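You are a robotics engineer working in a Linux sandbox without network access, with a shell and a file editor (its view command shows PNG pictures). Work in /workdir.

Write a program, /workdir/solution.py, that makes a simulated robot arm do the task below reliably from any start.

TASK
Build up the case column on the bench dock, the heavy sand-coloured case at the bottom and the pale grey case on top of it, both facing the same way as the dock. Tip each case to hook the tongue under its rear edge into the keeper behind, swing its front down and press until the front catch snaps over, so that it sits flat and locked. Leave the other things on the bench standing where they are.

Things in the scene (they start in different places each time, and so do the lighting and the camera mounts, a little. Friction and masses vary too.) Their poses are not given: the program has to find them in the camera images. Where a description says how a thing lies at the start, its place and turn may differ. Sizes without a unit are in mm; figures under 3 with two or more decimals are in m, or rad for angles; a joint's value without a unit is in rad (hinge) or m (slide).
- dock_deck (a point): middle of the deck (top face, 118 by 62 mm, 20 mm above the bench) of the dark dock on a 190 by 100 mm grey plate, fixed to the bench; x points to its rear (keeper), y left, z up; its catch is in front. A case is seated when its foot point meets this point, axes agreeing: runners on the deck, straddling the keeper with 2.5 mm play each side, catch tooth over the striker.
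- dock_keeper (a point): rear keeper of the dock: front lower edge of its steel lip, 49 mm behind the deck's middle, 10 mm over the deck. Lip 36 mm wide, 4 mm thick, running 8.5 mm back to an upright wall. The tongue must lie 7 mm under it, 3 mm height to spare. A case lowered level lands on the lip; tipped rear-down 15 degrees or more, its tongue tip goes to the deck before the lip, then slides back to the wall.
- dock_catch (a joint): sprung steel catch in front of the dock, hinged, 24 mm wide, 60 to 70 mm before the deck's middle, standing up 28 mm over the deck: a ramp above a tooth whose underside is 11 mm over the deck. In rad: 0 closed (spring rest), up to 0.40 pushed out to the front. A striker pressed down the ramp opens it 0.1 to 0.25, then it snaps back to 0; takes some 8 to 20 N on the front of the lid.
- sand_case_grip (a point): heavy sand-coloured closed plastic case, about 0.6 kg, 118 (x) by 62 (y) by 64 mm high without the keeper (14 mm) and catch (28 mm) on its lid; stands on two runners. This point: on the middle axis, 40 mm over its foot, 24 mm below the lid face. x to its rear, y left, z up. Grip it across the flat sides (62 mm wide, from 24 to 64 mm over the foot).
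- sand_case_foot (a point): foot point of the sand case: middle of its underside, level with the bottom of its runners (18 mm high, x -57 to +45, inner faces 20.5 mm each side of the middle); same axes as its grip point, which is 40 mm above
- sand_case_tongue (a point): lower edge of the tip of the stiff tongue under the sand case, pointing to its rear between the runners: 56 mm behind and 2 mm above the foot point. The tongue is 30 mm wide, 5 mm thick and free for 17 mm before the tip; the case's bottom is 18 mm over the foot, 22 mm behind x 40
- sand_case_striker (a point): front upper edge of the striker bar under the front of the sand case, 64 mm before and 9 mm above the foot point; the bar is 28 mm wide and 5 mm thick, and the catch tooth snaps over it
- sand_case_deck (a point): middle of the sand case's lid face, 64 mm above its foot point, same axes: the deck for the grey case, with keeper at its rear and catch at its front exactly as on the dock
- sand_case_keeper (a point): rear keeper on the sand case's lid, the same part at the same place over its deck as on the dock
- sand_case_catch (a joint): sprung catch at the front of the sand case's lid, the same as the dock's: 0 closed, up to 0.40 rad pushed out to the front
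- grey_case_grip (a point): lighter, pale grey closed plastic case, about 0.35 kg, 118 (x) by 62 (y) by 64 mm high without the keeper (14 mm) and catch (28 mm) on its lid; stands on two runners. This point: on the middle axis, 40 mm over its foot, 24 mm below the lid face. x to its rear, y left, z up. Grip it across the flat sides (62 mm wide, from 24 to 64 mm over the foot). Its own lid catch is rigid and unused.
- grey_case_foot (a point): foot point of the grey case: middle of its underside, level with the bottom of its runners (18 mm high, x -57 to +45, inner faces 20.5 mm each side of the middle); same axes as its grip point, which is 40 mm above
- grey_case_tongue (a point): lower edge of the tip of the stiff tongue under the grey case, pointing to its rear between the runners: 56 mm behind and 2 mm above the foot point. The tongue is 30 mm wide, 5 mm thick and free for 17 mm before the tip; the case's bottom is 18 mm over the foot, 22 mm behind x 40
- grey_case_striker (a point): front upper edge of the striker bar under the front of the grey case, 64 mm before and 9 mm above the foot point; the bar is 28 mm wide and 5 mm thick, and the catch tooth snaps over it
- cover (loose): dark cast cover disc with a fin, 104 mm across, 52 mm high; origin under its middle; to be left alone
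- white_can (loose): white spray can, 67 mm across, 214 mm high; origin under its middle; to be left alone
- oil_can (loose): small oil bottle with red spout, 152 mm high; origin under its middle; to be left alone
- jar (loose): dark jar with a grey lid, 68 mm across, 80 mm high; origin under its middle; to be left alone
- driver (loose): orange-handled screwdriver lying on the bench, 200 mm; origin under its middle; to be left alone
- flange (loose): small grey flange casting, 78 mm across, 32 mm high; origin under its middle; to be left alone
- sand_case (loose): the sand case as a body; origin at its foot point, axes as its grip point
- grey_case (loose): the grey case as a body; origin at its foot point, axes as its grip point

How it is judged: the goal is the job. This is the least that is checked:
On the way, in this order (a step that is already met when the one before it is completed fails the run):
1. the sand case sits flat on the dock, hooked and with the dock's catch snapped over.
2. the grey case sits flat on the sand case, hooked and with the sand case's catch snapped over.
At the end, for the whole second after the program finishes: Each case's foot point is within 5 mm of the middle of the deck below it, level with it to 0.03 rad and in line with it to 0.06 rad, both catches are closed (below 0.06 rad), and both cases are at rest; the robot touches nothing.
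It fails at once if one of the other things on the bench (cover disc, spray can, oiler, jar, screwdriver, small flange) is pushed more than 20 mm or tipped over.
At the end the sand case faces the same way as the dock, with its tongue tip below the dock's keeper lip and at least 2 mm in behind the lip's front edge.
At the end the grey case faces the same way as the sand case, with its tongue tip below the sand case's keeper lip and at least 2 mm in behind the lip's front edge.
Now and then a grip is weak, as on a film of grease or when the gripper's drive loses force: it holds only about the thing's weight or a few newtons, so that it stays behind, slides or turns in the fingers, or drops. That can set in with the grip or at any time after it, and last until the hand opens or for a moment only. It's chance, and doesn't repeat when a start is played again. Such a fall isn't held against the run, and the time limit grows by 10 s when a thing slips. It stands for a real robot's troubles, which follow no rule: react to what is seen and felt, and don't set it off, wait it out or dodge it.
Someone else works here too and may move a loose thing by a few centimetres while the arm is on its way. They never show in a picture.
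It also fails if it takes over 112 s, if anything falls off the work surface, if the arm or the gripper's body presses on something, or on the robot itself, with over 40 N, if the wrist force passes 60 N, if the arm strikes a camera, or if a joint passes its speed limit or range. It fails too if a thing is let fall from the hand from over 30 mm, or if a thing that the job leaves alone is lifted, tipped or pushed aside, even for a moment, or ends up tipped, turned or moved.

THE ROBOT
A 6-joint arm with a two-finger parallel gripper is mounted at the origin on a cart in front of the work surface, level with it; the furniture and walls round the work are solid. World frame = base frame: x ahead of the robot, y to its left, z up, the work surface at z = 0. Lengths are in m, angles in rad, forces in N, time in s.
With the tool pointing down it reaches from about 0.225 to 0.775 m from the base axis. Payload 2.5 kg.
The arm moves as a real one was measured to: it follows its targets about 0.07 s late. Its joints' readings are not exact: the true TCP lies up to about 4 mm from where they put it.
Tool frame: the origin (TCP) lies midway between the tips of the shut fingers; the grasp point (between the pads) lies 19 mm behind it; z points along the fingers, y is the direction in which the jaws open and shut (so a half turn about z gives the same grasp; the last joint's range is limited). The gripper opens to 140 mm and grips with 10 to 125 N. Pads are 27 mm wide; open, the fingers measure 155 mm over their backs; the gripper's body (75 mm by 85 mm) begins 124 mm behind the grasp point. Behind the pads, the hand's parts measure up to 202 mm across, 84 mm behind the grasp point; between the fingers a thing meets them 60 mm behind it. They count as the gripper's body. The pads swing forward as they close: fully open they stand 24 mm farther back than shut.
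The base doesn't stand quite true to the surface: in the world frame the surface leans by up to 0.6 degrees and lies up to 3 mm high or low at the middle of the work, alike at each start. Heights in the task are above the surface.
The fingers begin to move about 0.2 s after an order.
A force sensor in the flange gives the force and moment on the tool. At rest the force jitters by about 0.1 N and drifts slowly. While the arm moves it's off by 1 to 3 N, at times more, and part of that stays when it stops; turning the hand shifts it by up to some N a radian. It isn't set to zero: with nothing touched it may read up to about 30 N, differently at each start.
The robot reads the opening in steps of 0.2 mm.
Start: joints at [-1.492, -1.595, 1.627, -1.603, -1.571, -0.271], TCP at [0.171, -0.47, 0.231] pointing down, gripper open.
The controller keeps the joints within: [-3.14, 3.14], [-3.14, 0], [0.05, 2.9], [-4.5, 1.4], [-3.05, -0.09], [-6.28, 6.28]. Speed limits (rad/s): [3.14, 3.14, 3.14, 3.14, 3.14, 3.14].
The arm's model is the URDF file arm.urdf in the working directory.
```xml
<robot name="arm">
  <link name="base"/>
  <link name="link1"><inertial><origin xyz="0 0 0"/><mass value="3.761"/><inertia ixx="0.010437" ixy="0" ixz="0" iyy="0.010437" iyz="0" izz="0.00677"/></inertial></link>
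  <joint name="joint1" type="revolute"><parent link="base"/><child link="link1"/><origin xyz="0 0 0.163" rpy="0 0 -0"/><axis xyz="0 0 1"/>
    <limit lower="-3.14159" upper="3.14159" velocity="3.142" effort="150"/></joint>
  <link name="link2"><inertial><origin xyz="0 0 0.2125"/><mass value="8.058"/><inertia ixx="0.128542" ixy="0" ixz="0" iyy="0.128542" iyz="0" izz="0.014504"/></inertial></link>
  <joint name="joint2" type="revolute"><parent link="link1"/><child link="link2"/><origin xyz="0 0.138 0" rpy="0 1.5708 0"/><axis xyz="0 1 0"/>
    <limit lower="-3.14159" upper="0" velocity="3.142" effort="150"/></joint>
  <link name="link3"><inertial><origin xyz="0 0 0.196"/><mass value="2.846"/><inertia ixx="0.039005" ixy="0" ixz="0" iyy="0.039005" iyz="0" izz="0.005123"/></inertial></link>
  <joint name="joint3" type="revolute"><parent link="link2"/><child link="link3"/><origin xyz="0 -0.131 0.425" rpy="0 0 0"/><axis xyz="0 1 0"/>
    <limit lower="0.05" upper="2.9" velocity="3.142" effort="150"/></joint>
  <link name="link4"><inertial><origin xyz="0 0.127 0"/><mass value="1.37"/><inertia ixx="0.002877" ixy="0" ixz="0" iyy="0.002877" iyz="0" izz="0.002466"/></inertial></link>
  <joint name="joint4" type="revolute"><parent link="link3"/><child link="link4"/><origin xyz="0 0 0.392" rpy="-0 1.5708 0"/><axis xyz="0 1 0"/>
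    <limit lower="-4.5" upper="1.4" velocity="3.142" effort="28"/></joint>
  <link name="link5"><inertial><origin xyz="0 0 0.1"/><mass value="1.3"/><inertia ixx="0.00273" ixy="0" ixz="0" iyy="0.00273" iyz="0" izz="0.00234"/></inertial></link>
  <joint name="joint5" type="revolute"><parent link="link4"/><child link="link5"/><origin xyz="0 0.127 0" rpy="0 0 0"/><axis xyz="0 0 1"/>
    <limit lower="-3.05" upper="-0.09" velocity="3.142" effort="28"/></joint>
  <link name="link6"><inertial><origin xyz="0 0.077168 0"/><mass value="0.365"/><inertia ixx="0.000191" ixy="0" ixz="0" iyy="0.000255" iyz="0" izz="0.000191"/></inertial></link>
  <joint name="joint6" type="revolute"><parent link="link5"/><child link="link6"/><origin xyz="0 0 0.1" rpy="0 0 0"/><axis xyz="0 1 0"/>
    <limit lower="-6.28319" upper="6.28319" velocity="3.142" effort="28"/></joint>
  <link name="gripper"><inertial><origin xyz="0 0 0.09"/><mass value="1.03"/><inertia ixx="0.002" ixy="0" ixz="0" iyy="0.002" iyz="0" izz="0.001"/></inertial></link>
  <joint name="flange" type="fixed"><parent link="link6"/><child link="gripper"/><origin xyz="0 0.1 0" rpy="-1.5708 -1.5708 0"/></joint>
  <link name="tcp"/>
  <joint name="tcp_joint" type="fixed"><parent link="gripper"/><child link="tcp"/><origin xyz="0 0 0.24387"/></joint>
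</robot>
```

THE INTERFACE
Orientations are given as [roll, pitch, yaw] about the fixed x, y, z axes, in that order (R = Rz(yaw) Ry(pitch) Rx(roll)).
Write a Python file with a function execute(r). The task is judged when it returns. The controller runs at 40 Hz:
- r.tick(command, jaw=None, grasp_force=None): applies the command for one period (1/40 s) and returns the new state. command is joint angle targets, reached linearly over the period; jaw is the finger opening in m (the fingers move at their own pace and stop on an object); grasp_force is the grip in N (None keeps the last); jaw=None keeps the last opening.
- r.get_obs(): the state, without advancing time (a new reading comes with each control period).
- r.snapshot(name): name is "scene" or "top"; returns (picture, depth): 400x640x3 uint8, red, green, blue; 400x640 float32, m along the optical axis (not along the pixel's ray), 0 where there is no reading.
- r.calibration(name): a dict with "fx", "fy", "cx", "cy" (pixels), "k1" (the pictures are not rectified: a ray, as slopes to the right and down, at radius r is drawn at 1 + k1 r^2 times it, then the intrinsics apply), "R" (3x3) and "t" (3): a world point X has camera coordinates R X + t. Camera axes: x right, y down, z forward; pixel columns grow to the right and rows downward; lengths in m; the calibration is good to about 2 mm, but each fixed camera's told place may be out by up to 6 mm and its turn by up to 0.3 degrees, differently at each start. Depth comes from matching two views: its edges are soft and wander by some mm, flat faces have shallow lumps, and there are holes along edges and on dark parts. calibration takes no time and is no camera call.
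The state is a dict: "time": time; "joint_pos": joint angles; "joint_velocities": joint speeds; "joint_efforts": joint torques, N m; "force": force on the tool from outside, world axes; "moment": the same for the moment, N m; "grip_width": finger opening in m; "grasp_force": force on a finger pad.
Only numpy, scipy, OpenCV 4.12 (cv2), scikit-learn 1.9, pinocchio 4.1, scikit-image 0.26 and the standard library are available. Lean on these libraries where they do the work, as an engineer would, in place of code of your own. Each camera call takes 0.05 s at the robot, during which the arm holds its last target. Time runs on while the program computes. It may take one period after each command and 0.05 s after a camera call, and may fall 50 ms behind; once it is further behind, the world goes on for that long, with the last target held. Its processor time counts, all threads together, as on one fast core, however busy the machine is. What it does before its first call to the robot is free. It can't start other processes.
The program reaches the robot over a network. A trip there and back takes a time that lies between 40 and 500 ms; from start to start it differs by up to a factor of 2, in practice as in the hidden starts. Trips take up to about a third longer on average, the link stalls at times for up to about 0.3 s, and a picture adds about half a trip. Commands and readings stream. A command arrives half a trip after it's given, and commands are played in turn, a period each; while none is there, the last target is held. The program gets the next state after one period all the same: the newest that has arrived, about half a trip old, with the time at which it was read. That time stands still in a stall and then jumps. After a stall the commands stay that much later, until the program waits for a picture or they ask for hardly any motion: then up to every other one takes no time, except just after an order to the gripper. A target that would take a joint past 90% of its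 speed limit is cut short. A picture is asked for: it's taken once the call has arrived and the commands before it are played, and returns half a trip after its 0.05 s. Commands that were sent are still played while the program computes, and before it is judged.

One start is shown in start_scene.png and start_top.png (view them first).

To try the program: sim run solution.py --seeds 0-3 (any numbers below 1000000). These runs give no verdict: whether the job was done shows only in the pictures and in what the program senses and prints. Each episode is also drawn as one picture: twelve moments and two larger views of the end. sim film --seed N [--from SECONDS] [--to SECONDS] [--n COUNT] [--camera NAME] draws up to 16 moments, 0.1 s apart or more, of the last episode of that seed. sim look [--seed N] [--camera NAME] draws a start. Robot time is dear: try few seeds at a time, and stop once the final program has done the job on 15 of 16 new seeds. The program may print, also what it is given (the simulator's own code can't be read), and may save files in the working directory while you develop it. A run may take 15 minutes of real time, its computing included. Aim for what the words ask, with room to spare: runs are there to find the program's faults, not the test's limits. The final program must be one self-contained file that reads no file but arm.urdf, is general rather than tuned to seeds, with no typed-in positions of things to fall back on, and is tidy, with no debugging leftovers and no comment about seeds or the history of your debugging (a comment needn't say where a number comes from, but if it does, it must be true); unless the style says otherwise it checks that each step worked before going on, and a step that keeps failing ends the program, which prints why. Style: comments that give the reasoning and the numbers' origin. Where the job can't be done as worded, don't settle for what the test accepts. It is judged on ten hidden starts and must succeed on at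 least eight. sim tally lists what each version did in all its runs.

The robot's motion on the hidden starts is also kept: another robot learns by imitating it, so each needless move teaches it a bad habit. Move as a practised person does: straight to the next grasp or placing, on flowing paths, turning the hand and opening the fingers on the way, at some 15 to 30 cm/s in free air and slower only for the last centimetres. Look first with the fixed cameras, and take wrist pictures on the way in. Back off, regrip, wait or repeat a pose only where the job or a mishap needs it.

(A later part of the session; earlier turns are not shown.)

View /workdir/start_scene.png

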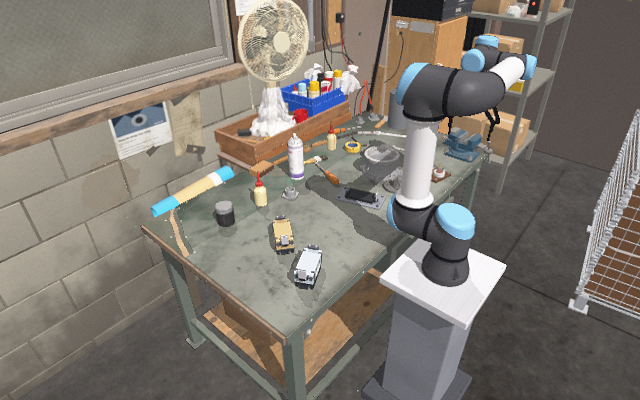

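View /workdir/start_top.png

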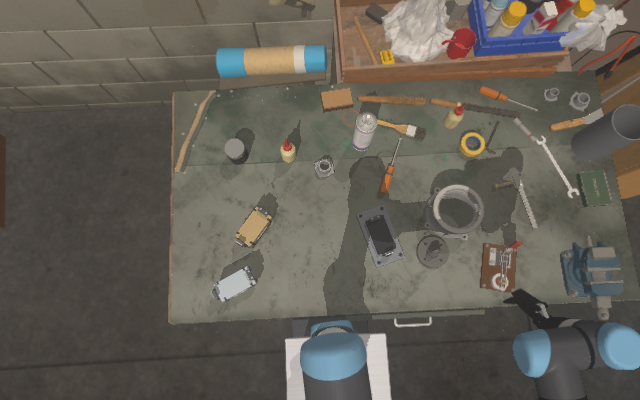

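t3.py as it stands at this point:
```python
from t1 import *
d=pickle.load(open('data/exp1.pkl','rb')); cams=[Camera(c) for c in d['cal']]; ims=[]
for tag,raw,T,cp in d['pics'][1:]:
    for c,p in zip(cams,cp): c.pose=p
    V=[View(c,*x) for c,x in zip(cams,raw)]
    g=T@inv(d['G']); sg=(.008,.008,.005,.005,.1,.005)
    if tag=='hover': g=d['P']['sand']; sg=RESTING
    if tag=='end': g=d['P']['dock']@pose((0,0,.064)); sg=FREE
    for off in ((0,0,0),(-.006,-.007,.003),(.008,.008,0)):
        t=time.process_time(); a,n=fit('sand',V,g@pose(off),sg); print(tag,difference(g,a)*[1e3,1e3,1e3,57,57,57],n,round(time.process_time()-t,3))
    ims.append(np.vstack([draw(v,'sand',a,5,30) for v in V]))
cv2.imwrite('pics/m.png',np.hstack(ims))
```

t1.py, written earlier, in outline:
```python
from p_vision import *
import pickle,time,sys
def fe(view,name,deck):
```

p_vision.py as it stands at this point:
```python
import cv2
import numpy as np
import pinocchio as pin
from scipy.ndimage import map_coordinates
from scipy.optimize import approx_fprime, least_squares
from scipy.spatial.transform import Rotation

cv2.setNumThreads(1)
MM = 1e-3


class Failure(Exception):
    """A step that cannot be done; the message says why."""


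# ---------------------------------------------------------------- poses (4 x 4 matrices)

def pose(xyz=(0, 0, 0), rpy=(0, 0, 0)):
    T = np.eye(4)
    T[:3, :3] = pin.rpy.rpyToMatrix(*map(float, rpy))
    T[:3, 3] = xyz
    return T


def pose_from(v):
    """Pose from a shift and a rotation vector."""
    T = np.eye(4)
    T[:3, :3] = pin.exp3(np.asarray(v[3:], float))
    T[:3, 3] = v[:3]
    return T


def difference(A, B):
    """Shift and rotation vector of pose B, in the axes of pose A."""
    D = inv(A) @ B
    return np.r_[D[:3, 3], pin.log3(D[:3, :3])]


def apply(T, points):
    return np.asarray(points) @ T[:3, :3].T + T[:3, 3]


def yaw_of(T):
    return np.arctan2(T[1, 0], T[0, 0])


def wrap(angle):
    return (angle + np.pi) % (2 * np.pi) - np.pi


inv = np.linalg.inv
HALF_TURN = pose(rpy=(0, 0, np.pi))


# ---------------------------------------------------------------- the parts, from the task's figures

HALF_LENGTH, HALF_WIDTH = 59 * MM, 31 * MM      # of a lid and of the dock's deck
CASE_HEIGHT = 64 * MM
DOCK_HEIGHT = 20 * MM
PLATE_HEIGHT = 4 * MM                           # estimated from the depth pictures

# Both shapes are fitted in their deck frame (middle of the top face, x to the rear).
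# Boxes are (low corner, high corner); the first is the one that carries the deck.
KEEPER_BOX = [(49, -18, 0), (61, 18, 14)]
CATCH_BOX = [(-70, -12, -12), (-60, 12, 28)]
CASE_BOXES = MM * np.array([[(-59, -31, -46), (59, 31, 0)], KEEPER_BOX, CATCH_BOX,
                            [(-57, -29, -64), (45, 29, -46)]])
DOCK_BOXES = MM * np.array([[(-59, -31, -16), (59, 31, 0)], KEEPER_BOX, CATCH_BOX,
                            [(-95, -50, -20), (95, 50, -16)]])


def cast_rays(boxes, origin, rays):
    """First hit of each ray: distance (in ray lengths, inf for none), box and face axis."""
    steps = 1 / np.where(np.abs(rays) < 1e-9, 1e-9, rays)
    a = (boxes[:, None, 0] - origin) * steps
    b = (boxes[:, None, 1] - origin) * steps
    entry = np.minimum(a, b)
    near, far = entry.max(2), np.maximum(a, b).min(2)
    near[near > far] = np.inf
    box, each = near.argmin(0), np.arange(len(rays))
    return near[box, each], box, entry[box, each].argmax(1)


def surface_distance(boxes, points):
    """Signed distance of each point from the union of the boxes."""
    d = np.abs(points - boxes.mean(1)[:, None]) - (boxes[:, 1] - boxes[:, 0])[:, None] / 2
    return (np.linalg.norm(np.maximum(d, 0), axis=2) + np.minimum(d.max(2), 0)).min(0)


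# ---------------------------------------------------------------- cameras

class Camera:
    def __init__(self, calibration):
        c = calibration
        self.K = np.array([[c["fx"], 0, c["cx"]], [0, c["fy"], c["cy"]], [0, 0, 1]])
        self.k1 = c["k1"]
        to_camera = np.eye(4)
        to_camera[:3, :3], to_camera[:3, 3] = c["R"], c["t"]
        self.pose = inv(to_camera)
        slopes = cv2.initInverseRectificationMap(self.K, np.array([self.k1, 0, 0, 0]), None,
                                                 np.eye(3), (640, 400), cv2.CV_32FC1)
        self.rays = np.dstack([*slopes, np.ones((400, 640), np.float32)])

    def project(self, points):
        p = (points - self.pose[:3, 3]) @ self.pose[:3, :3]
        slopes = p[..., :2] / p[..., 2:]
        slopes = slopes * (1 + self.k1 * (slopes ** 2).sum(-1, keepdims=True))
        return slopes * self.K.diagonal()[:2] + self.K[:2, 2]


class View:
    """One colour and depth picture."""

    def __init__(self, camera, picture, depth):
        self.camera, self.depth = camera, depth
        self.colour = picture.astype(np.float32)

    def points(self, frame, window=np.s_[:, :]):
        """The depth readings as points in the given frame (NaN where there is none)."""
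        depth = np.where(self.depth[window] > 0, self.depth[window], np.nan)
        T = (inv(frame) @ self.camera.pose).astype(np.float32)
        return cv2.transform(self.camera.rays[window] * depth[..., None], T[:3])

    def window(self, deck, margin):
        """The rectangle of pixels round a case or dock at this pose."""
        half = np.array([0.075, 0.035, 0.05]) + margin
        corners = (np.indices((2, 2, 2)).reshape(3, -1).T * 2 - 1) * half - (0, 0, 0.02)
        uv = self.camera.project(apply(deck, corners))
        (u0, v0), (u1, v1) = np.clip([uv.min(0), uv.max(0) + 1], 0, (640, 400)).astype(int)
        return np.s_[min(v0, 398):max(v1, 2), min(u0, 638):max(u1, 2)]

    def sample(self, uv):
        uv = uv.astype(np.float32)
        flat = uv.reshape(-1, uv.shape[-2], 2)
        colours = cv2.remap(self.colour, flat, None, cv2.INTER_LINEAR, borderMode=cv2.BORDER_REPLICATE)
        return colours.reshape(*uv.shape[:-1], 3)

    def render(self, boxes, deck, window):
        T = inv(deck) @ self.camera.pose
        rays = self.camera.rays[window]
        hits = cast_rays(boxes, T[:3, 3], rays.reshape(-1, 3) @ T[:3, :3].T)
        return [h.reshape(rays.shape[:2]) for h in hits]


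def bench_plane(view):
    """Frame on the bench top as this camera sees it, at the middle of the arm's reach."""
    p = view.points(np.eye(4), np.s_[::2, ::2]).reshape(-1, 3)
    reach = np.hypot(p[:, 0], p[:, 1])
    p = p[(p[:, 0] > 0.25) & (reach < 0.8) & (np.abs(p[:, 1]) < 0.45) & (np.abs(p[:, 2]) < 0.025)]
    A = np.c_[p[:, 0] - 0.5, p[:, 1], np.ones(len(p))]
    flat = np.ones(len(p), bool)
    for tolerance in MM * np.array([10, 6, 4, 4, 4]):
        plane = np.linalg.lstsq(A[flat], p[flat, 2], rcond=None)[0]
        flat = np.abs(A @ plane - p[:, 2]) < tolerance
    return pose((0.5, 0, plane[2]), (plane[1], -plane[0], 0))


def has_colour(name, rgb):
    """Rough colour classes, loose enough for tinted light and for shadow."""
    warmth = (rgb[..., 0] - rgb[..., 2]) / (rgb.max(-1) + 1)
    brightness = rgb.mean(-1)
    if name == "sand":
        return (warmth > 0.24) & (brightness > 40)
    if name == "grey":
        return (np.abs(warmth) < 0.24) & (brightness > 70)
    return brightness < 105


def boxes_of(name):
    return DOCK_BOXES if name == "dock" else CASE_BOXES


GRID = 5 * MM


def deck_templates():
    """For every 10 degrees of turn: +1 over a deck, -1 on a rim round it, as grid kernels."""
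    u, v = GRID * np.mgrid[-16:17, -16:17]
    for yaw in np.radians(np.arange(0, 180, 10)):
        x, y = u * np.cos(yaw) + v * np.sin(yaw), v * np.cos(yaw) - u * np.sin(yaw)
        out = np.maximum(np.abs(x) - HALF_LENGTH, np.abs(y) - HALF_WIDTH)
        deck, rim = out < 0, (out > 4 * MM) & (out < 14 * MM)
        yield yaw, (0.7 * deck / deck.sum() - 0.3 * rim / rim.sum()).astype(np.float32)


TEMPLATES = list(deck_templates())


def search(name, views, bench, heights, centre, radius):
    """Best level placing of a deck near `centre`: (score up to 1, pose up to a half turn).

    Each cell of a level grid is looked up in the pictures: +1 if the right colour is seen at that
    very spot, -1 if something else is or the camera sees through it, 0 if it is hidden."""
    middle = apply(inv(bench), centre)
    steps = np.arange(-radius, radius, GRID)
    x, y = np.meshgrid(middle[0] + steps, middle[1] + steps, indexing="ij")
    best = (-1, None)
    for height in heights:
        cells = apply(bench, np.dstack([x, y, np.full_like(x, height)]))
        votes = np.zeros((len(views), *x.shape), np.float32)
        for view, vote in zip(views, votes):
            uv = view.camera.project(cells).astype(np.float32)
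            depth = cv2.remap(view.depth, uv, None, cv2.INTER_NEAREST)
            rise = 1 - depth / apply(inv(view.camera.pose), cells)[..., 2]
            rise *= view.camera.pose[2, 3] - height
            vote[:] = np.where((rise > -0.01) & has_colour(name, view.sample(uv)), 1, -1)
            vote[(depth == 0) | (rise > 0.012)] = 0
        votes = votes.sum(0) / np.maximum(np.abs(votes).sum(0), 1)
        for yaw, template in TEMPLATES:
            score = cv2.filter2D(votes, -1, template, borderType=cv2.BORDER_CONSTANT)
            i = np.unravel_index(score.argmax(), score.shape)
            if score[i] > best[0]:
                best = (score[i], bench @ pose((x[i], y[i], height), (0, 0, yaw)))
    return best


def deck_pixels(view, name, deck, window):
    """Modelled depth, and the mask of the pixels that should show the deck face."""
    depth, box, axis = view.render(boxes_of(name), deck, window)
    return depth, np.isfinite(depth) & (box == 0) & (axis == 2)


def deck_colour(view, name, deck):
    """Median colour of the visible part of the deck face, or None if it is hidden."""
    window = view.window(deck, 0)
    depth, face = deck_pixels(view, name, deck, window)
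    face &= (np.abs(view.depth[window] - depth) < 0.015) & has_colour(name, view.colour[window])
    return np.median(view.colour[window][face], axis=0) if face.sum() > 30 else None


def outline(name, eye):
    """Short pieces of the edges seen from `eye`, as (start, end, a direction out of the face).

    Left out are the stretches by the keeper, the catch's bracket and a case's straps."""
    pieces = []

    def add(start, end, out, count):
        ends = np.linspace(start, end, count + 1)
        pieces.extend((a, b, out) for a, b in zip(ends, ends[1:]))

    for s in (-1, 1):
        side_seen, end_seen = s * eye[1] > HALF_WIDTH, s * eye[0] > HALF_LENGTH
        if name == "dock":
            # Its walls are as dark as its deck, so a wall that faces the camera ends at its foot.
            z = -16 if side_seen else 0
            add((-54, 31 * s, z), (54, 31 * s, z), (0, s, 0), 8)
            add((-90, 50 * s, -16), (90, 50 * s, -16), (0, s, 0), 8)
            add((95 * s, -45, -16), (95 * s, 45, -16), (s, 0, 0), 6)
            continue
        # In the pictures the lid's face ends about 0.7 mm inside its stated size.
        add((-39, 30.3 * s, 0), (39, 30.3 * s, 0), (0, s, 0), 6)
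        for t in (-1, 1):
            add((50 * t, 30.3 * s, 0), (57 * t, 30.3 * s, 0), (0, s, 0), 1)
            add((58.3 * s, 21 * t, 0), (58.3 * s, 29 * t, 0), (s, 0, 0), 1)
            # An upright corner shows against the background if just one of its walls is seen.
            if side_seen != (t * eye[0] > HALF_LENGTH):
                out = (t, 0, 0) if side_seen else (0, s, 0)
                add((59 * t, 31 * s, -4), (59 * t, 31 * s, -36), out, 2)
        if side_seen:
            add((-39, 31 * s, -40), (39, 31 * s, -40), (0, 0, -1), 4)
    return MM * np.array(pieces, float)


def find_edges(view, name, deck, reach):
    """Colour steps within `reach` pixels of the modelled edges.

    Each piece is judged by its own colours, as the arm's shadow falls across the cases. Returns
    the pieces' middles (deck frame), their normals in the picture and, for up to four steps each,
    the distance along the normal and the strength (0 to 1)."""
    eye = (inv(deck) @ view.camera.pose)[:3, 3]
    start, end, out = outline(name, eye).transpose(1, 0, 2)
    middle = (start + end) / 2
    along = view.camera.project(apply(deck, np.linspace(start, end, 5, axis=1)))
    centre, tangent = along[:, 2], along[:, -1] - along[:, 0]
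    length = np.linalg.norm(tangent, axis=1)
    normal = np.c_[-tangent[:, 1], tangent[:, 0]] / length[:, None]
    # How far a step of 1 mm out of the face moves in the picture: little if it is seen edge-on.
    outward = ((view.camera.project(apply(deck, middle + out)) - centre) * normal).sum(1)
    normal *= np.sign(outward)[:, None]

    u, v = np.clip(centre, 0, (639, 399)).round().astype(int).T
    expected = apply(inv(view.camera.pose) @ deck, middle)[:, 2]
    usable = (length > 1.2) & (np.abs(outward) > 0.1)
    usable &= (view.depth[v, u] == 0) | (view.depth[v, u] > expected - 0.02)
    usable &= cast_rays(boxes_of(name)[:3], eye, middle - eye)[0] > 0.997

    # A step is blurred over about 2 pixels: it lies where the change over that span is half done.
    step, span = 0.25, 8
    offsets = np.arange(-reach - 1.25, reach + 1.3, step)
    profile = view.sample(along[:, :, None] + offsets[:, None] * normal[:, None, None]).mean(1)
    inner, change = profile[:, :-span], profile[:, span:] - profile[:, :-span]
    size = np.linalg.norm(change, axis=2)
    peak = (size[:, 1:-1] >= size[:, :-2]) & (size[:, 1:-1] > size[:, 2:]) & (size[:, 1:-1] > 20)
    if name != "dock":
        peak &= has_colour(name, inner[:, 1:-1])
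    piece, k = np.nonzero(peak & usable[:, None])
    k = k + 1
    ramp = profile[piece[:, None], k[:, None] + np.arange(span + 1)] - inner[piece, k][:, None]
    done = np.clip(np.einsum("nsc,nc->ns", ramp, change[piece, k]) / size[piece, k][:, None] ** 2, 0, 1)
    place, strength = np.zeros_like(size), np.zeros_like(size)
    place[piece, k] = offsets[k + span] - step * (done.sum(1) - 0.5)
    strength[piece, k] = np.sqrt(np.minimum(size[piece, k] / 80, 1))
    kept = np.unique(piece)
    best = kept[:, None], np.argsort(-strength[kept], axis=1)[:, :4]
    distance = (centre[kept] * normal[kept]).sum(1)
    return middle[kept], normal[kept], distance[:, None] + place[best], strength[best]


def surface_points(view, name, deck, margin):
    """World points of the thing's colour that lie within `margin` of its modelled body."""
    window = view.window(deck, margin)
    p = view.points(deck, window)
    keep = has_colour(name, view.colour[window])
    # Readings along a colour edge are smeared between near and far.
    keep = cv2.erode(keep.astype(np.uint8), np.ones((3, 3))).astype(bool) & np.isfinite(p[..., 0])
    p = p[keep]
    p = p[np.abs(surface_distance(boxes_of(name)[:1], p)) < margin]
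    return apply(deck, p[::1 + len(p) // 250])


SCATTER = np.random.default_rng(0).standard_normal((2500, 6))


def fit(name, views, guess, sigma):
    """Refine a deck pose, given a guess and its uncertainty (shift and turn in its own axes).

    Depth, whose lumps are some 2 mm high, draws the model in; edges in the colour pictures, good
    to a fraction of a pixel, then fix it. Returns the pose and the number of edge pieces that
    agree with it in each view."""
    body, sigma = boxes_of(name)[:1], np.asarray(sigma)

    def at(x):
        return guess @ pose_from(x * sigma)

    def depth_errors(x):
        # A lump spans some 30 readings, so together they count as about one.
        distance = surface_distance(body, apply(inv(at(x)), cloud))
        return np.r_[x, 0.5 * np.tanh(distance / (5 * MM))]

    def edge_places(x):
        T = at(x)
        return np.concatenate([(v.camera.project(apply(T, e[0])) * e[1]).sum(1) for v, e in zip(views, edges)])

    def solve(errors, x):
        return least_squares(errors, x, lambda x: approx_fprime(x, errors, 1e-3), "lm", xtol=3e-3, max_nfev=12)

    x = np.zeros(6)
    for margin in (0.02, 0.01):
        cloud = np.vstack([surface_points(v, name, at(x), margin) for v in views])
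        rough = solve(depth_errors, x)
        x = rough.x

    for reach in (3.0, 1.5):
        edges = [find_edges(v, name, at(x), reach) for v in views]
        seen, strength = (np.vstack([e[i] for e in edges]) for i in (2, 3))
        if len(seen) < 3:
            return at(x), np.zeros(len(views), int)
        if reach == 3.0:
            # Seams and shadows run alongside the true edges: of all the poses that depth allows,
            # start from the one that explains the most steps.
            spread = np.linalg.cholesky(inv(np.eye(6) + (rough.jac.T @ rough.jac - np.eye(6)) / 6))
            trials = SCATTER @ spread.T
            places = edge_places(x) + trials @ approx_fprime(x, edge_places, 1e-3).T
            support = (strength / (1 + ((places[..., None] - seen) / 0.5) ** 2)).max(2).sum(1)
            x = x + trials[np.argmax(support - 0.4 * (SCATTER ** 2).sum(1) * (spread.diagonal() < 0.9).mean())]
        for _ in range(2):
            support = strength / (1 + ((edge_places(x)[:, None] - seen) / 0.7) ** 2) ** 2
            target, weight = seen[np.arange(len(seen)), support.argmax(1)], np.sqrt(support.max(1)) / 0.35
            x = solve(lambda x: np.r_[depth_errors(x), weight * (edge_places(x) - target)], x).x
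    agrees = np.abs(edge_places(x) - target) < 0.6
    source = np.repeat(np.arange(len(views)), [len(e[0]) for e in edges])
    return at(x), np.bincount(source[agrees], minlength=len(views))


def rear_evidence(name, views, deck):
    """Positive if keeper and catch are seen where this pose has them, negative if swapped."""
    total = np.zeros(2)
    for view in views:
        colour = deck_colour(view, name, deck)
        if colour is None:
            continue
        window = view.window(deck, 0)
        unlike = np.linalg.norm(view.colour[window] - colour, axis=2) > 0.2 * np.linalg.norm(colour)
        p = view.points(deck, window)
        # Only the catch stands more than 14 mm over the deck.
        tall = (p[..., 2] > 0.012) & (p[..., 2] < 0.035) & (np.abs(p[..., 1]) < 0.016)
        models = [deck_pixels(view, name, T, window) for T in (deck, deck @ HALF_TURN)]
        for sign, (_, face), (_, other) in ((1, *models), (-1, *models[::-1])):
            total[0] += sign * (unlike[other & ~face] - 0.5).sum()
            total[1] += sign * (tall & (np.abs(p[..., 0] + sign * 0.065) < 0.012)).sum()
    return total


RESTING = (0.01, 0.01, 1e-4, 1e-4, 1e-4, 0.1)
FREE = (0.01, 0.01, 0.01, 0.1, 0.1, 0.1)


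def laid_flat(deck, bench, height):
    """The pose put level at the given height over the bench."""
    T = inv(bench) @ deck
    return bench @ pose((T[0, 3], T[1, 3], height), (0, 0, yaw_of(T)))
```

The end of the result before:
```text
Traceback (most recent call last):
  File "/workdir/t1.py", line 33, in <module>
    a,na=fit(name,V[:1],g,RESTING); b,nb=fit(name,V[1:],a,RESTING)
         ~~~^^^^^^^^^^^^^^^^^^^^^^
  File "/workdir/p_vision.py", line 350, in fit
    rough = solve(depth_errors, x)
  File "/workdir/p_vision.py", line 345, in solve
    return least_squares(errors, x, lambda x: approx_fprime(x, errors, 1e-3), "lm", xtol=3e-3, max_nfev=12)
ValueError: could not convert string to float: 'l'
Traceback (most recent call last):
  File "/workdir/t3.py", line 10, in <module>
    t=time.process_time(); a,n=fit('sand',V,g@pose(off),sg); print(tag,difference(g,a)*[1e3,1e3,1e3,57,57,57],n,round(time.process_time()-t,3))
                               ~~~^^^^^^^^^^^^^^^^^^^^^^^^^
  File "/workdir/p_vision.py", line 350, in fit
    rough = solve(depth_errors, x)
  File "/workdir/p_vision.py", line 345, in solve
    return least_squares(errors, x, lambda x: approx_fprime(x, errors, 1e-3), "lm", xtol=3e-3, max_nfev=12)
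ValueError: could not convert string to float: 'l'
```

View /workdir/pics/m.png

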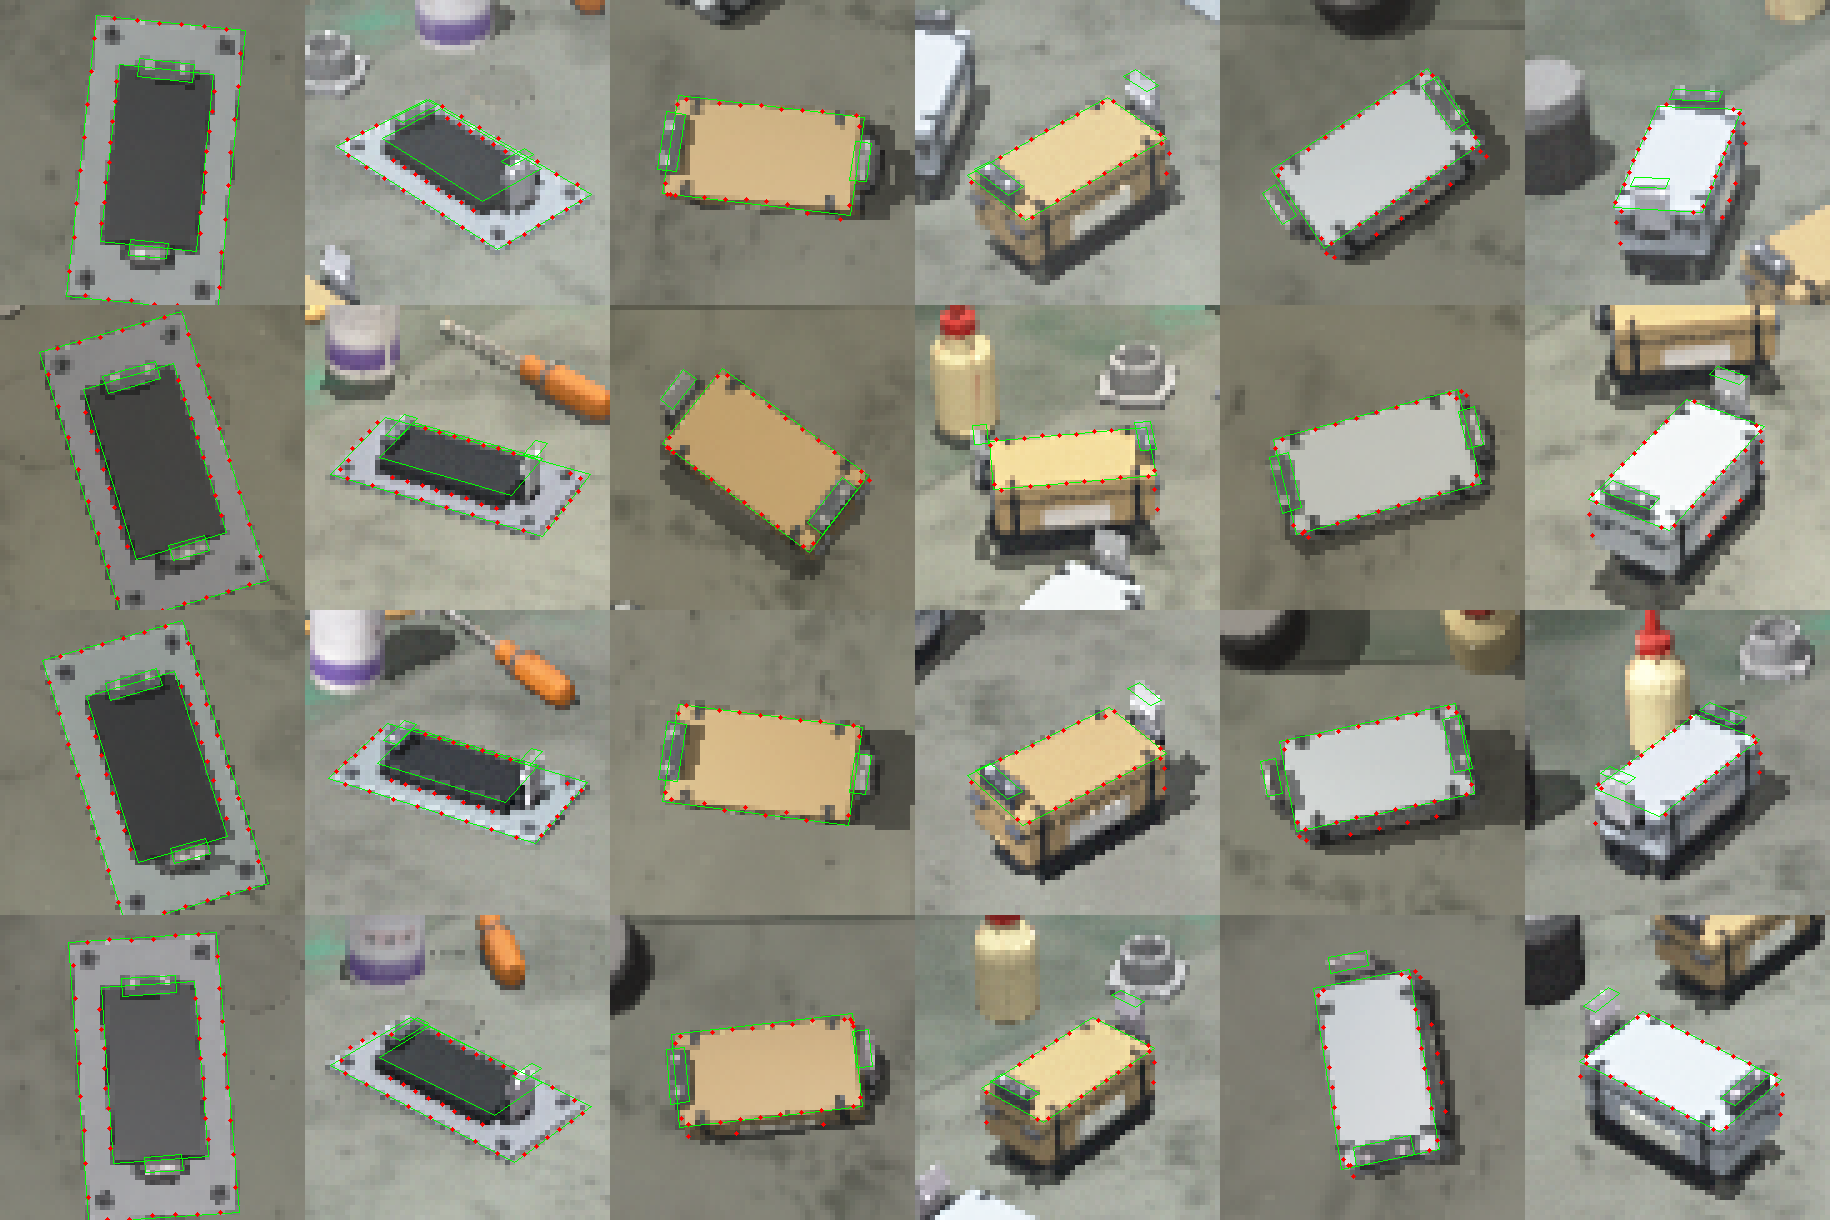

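```bash
cd /workdir; sed -i 's/1e-3), "lm", xtol/1e-3), method="lm", xtol/; s/support - 0.4 \* (SCATTER \*\* 2).sum(1) \* (spread.diagonal() < 0.9).mean())/support - 0.2 * (SCATTER ** 2).sum(1))/' p_vision.py; OMP_NUM_THREADS=1 python t1.py; OMP_NUM_THREADS=1 python t3.py
```

View /workdir/pics/m.png

```text
0 0 0.88 dock [560.1   22.24] -5.84 [41] [33] d [-8.58 -5.55] -0.27 [-25.5  -6.   -9.  -15. ]
0 0 0.75 sand [479.77 303.71] 85.0 [20] [20] d [-11.19  -1.7 ] -0.55 [35.5 17.  21.   8. ]
0 0 0.81 grey [628.37 316.65] -54.74 [23] [24] d [-10.51  -2.42] 0.26 [-29.5  -2.   -5.5 -31. ]
0.525944357
0 1 0.87 dock [560.05  22.2 ] -5.8 [41] [32] d [-8.59 -5.13] -0.27 [-25.5  -8.   -9.5 -20. ]
0 1 0.78 sand [479.72 303.86] 85.1 [21] [20] d [-11.2  -1.9] -0.74 [35.5 16.  20.5  7. ]
0 1 0.84 grey [628.4  316.69] -54.75 [23] [24] d [-10.53  -2.36] 0.36 [-29.5   0.   -6.5 -26. ]
0.5216711
1 0 0.91 dock [578.38 -69.17] 14.81 [44] [30] d [ 6.83 -4.38] 0.37 [28.5 13.  10.5  7. ]
1 0 0.77 sand [607.42 200.64] -126.98 [20] [24] d [ 4.14 -3.18] -0.55 [-30.   2. -17.   0.]
1 0 0.84 grey [471.19 343.3 ] 105.2 [18] [26] d [  7.75 -13.69] -0.2 [37. 15. 20. 12.]
0.523906598
1 1 0.92 dock [578.37 -69.08] 14.91 [44] [31] d [ 7.36 -4.93] 0.4 [27.5 17.  10.   8. ]
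1 1 0.75 sand [607.4  200.65] -127.0 [20] [22] d [ 4.39 -3.04] -0.61 [-30.  -3. -17.   0.]
1 1 0.82 grey [473.73 333.51] 104.69 [20] [26] d [ 5.18 -3.7 ] 0.31 [34.  13.  13.5  8. ]
0.4686692800000001
2 0 0.89 dock [587.52 -93.87] 14.56 [37] [27] d [-7.77  9.45] -0.02 [28.5  9.  11.  -3. ]
2 0 0.75 sand [406.23 229.7 ] 81.58 [20] [20] d [-8.52  9.07] -0.63 [35.5 13.  21.5 -2. ]
2 0 0.85 grey [645.67 196.55] -79.3 [22] [24] d [-8.67  5.37] -0.44 [-16.   6.  -6. -15.]
0.455747095
2 1 0.89 dock [587.53 -93.86] 14.61 [37] [29] d [-7.67  9.36] -0.1 [28. 12. 11.  8.]
2 1 0.72 sand [406.2  229.66] 81.6 [20] [21] d [-8.67  9.23] -0.67 [36. 15. 22. -2.]
2 1 0.84 grey [645.65 196.51] -79.33 [22] [23] d [-8.79  5.63] -0.27 [-15.5   2.   -5.5 -15. ]
0.4640634610000003
3 0 0.84 dock [546.23 -34.4 ] 2.85 [43] [31] d [7.12 2.28] 0.4 [11.   7.  10.5  7. ]
3 0 0.78 sand [610.94 215.52] 95.62 [22] [18] d [3.21 7.42] 0.83 [33.5 15.  12.   5. ]
3 0 0.87 grey [487.61 370.6 ] -169.28 [22] [27] d [3.67 6.73] 0.21 [-28.  -2. -15.   6.]
0.44881689699999994
3 1 0.85 dock [546.27 -34.3 ] 2.95 [43] [30] d [6.7  2.49] 0.35 [11.5  7.   9.5 12. ]
3 1 0.77 sand [610.98 215.57] 95.61 [22] [18] d [2.7  7.78] 0.73 [32.5  9.  12.   6. ]
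3 1 0.89 grey [487.48 370.54] -169.28 [22] [27] d [3.46 7.1 ] 0.14 [-28.  -1. -15.  -4.]
0.4529075960000002
(False, 0, 'vert', 'x-59') 12 [0.14 0.29]
(False, 0, 'vert', 'x59') 20 [-0.38  0.6 ]
(False, 0, np.float64(0.0), 'y25') 63 [-0.18  0.15]
(False, 0, np.float64(0.0), 'y30') 255 [-0.13  0.14]
(False, 1, 'vert', 'x-59') 28 [-0.17  0.48]
(False, 1, 'vert', 'x59') 16 [-0.08  0.28]
(False, 1, np.float64(-40.0), 'y31') 38 [-0.22  0.1 ]
(False, 1, np.float64(0.0), 'y25') 57 [0.14 0.47]
(False, 1, np.float64(0.0), 'y30') 246 [0.15 0.21]
(True, 0, np.float64(-16.0), 'x-95') 48 [-0.23  0.13]
(True, 0, np.float64(-16.0), 'x95') 48 [-0.28  0.13]
(True, 0, np.float64(-16.0), 'y31') 48 [0.22 0.16]
(True, 0, np.float64(-16.0), 'y50') 128 [-0.27  0.25]
(True, 0, np.float64(0.0), 'y31') 80 [0.29 0.29]
(True, 1, np.float64(-16.0), 'x-95') 48 [-0.06  0.09]
(True, 1, np.float64(-16.0), 'x95') 40 [-0.13  0.2 ]
(True, 1, np.float64(-16.0), 'y31') 64 [-0.11  0.27]
(True, 1, np.float64(-16.0), 'y50') 86 [-0.03  0.26]
(True, 1, np.float64(0.0), 'y31') 54 [-0.52  0.51]
hover [-0.01  0.2  -0.01  0.   -0.   -0.98] [ 0 17] 0.031
hover [ 1.87 -2.5   2.99  0.   -0.   -4.75] [ 0 17] 0.029
hover [ 0.01  0.16 -0.01  0.   -0.   -0.83] [ 0 17] 0.027
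t18 [-0.12 -0.34  1.09  0.1  -2.41  0.01] [ 9 11] 0.035
t18 [-0.32 -0.36  1.21  0.1  -2.57  0.01] [10 11] 0.033
t18 [ 1.19 -0.43 -0.06  0.05  1.24 -0.06] [9 6] 0.033
t26 [-0.73 -0.61  2.01  0.02 -4.01 -0.03] [11  3] 0.039
t26 [-0.33 -0.65  2.28  0.03 -4.05  0.  ] [10  5] 0.031
t26 [-0.87 -0.59  2.    0.01 -3.69 -0.02] [10  3] 0.032
hooked [-2.4  -0.61  0.56  0.11 -0.8  -0.01] [ 8 13] 0.03
hooked [-2.39 -0.65  0.53  0.1  -0.7  -0.01] [ 8 11] 0.027
hooked [ 3.56 -0.65 -1.36  0.    3.93 -0.05] [9 7] 0.031
pressed [-1.12 -2.11  0.79  0.01  0.12 -0.05] [ 3 12] 0.028
pressed [-1.17 -2.22  0.89  0.02  0.3  -0.05] [ 3 12] 0.023
pressed [-1.13 -2.16  0.84  0.03  0.1  -0.04] [ 3 12] 0.025
end [-0.65 -1.49 -1.7  -0.44  0.48 -0.87] [22 20] 0.038
end [-0.71 -1.51 -1.72 -0.36  0.49 -0.9 ] [22 19] 0.031
end [-0.54 -1.53 -1.8  -0.33  0.55 -0.9 ] [22 20] 0.037
```

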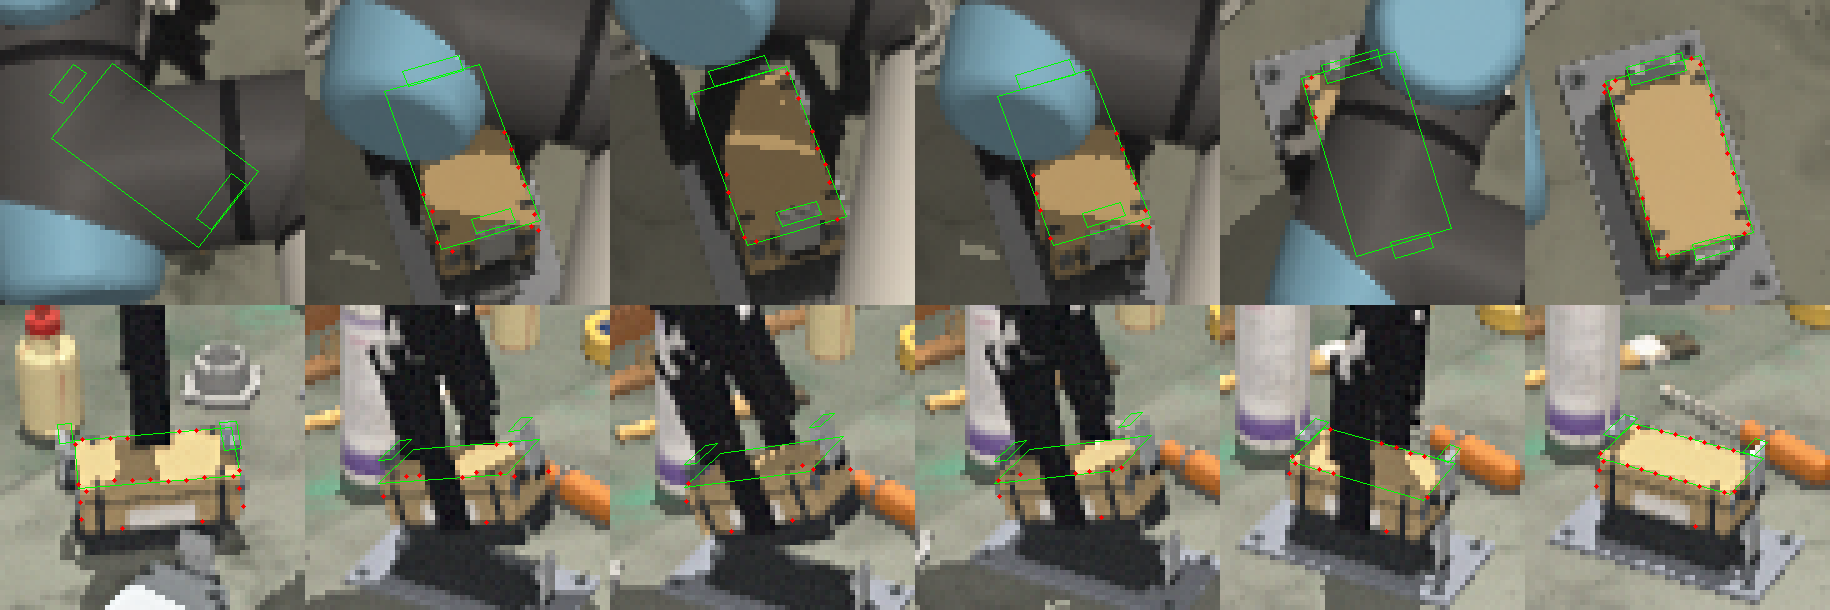

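```bash
cd /workdir; cat > t4.py <<'E'
from t1 import *
acc={}
for s in range(4):
    d=pickle.load(open(f'data/s{s}.pkl','rb'))
    V=[View(Camera(d[n+'_cal']),np.mean([x[0] for x in d[n]],0),d[n][1][1]) for n in ('top','scene')]
    B=[bench_plane(v) for v in V]; V[1].camera.pose=B[0]@inv(B[1])@V[1].camera.pose
    for name in ('dock','sand','grey'):
        sc,g=search(name,V[:1],B[0],[DOCK_HEIGHT if name=='dock' else CASE_HEIGHT],(.5,0,0),.55)
        a,_=fit(name,V[:1],g,RESTING)
        if rear_evidence(name,V[:1],a).sum()<0 and not (s==2 and name=='grey' and 0): a=a@HALF_TURN
        a,_=fit(name,V[:1],a,RESTING);b,_=fit(name,V[1:],a,RESTING)
        y,x=np.mgrid[40:-40:-.25,-80:80:.25]*MM
        acc.setdefault(name+'lid',[]).append(V[0].sample(V[0].camera.project(apply(a,np.dstack([x,y,0*x])))))
        eye=(inv(b)@V[1].camera.pose)[:3,3]
        if abs(eye[1])>.6: acc.setdefault(name+'side',[]).append(V[1].sample(V[1].camera.project(apply(b,np.dstack([x,0*x+np.sign(eye[1])*.031,y-.03])))))
ims=[]
for n in ('dock','sand','grey'):
  col=[]
  for f in('lid','side'):
    im=np.mean(acc[n+f],0)[...,::-1].astype(np.uint8).copy()
    for i in range(0,640,40): im[:6,i]=255; im[-6:,i]=255; im[158:162,i]=(0,0,255)
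    for i in range(0,320,40): im[i,:6]=255; im[i,318:323]=(0,0,255)
    col.append(im)
  ims.append(np.vstack(col))
cv2.imwrite('pics/m.png',np.hstack(ims))
E
python t4.py
```

View /workdir/pics/m.png

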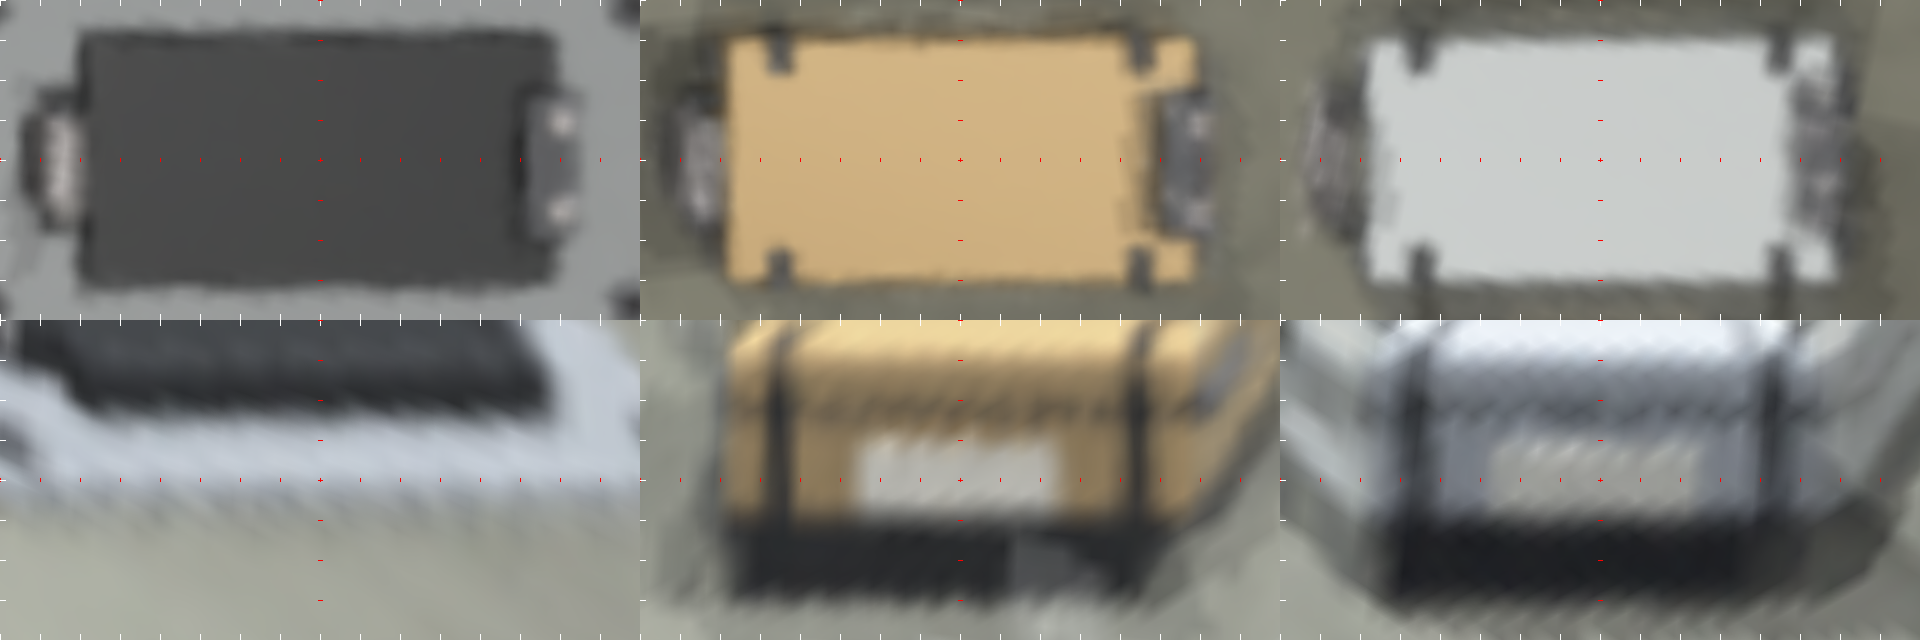

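```bash
cd /workdir; python - <<'E'
s=open('p_vision.py').read()
a=s.index("        # In the pictures the lid's face"); b=s.index("    return MM * np.array(pieces")
s=s[:a]+'''        # Measured in the pictures: the lid's face ends 0.7 mm inside its stated size, dark straps
        # cross it 42 to 48 mm from the middle, and the walls' colour ends 40 mm under it.
        add((-39, 30.3 * s, 0), (39, 30.3 * s, 0), (0, s, 0), 6)
        add((-58.3, 2 * s, 0), (-58.3, 18 * s, 0), (-1, 0, 0), 1)
        for t in (-1, 1):
            add((50 * t, 30.3 * s, 0), (57 * t, 30.3 * s, 0), (0, s, 0), 1)
            add((58.3 * t, 21 * s, 0), (58.3 * t, 29 * s, 0), (t, 0, 0), 1)
            for x, out in ((42 * t, t), (48 * t, -t)):
                add((x, 23 * s, 0), (x, 30 * s, 0), (out, 0, 0), 1)
                if side_seen:
                    add((x, 31 * s, -4), (x, 31 * s, -36), (out, 0, 0), 2)
            if side_seen:
                add((28 * t, 31 * s, -40), (40 * t, 31 * s, -40), (0, 0, -1), 1)
                add((50 * t, 31 * s, -40), (57 * t, 31 * s, -40), (0, 0, -1), 1)
            # An upright corner shows against the background if just one of its walls is seen.
            if side_seen != (t * eye[0] > HALF_LENGTH):
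                out = (t, 0, 0) if side_seen else (0, s, 0)
                add((59 * t, 31 * s, -4), (59 * t, 31 * s, -36), out, 2)
'''+s[b:]
s=s.replace('''    kept = np.unique(piece)''','''    if name != "dock":
        # Leaving a case, the colour nearly always gets less warm (sand) or darker (grey).
        strength[change @ ((1, 0, -1) if name == "sand" else (1, 1, 1)) > 0] *= 0.4
    kept = np.unique(piece)''')
s=s.replace('''

    Left out are the stretches by the keeper, the catch's bracket and a case's straps."""''','"""').replace("side_seen, end_seen = s * eye[1] > HALF_WIDTH, s * eye[0] > HALF_LENGTH","side_seen = s * eye[1] > HALF_WIDTH")
open('p_vision.py','w').write(s)
E
OMP_NUM_THREADS=1 python t1.py|grep -v "^("; OMP_NUM_THREADS=1 python t3.py
```

```text
0 0 0.88 dock [560.1   22.24] -5.84 [41] [33] d [-8.58 -5.55] -0.27 [-25.5  -6.   -9.  -15. ]
0 0 0.75 sand [479.86 303.84] 84.92 [30] [36] d [-10.97  -2.62] -0.22 [35.5 17.  18.5  7. ]
0 0 0.81 grey [628.43 316.53] -54.71 [41] [28] d [-9.93 -3.2 ] 0.03 [-30.  -2.  -7. -31.]
0.5421592319999999
0 1 0.87 dock [560.05  22.2 ] -5.8 [41] [32] d [-8.59 -5.13] -0.27 [-25.5  -8.   -9.5 -20. ]
0 1 0.78 sand [479.82 303.85] 84.97 [29] [37] d [-11.07  -2.51] -0.22 [35.5 16.  18.5  7. ]
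0 1 0.84 grey [628.48 316.57] -54.71 [41] [31] d [-10.01  -2.86] -0.29 [-30.   0.  -6. -27.]
0.5272626669999999
1 0 0.91 dock [578.38 -69.17] 14.81 [44] [30] d [ 6.83 -4.38] 0.37 [28.5 13.  10.5  7. ]
1 0 0.77 sand [607.65 200.9 ] -127.01 [31] [34] d [ 4.05 -3.15] -0.41 [-29.    3.  -17.5   0. ]
1 0 0.84 grey [473.65 334.05] 104.7 [29] [38] d [ 5.42 -4.92] -0.13 [37.  12.  13.5  5. ]
0.5394724419999999
1 1 0.92 dock [578.37 -69.08] 14.91 [44] [31] d [ 7.36 -4.93] 0.4 [27.5 17.  10.   8. ]
1 1 0.75 sand [607.68 200.89] -127.0 [31] [34] d [ 4.27 -3.09] -0.09 [-28.5  -2.  -16.5   0. ]
1 1 0.82 grey [473.65 333.98] 104.68 [29] [38] d [ 5.36 -4.65] -0.09 [36.5 13.  14.   8. ]
0.5283912170000002
2 0 0.89 dock [587.52 -93.87] 14.56 [37] [27] d [-7.77  9.45] -0.02 [28.5  9.  11.  -3. ]
2 0 0.75 sand [406.25 229.57] 81.63 [28] [35] d [-8.4   7.49] 0.39 [35.5 13.  22.  -4. ]
2 0 0.85 grey [645.75 196.27] -79.27 [35] [34] d [-8.88  7.51] -0.07 [-17.   5.  -2. -15.]
0.527207958
2 1 0.89 dock [587.53 -93.86] 14.61 [37] [29] d [-7.67  9.36] -0.1 [28. 12. 11.  8.]
2 1 0.72 sand [406.2  229.56] 81.62 [28] [37] d [-8.57  7.63] 0.15 [35.5 15.  23.5 -6. ]
2 1 0.84 grey [645.7  196.27] -79.24 [35] [35] d [-8.96  7.74] -0.1 [-17.    1.   -2.5 -15. ]
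0.533866824
3 0 0.84 dock [546.23 -34.4 ] 2.85 [43] [31] d [7.12 2.28] 0.4 [11.   7.  10.5  7. ]
3 0 0.78 sand [610.95 215.93] 95.73 [32] [35] d [3.81 6.49] 0.35 [34.  16.  11.5  5. ]
3 0 0.87 grey [487.61 370.66] -169.06 [34] [43] d [4.12 6.65] 0.03 [-26.   -1.  -15.5   6. ]
0.49265548999999975
3 1 0.85 dock [546.27 -34.3 ] 2.95 [43] [30] d [6.7  2.49] 0.35 [11.5  7.   9.5 12. ]
3 1 0.77 sand [610.99 215.92] 95.68 [31] [35] d [3.3  6.98] 0.49 [34.   9.  11.5  6. ]
3 1 0.89 grey [487.63 370.63] -169.04 [34] [42] d [3.75 7.  ] -0.01 [-26.   -1.  -14.5  -4. ]
0.5155316220000001
hover [-0.19  0.14 -0.01  0.   -0.   -0.12] [ 0 32] 0.035
hover [-0.34 -4.46  2.99  0.   -0.   -0.68] [ 0 29] 0.03
hover [-0.14  0.3  -0.01  0.   -0.   -0.23] [ 0 32] 0.027
t18 [ 1.3  -0.43  0.39  0.15 -0.55 -0.11] [13 21] 0.043
t18 [ 1.28 -0.44  0.43  0.15 -0.71 -0.1 ] [13 22] 0.037
t18 [ 1.35 -0.39  0.11  0.13 -0.35 -0.1 ] [13 21] 0.035
t26 [ 2.5  -0.67  1.54  0.03 -0.7  -0.16] [14 16] 0.036
t26 [ 2.52 -0.69  1.57  0.04 -0.53 -0.17] [14 16] 0.033
t26 [ 2.58 -0.68  1.53  0.03 -0.68 -0.15] [14 15] 0.035
hooked [ 0.99 -0.64  0.36  0.14 -0.13 -0.09] [14 22] 0.035
hooked [ 0.95 -0.65  0.31  0.14 -0.02 -0.1 ] [14 21] 0.031
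hooked [ 1.12 -0.65  0.24  0.14  0.08 -0.08] [14 23] 0.034
pressed [ 0.31 -2.05  0.9   0.03  0.06 -0.07] [ 5 23] 0.033
pressed [ 0.1  -1.82  1.11  0.02 -0.21 -0.07] [ 5 24] 0.029
pressed [ 0.15 -1.9   0.99  0.03 -0.12 -0.08] [ 5 23] 0.028
end [-0.3  -1.54 -1.73 -0.23  0.2  -1.13] [29 32] 0.043
end [-0.3  -1.5  -1.7  -0.17  0.23 -1.04] [30 31] 0.037
end [-0.3  -1.49 -1.67  0.03  0.07 -0.95] [29 31] 0.04
```

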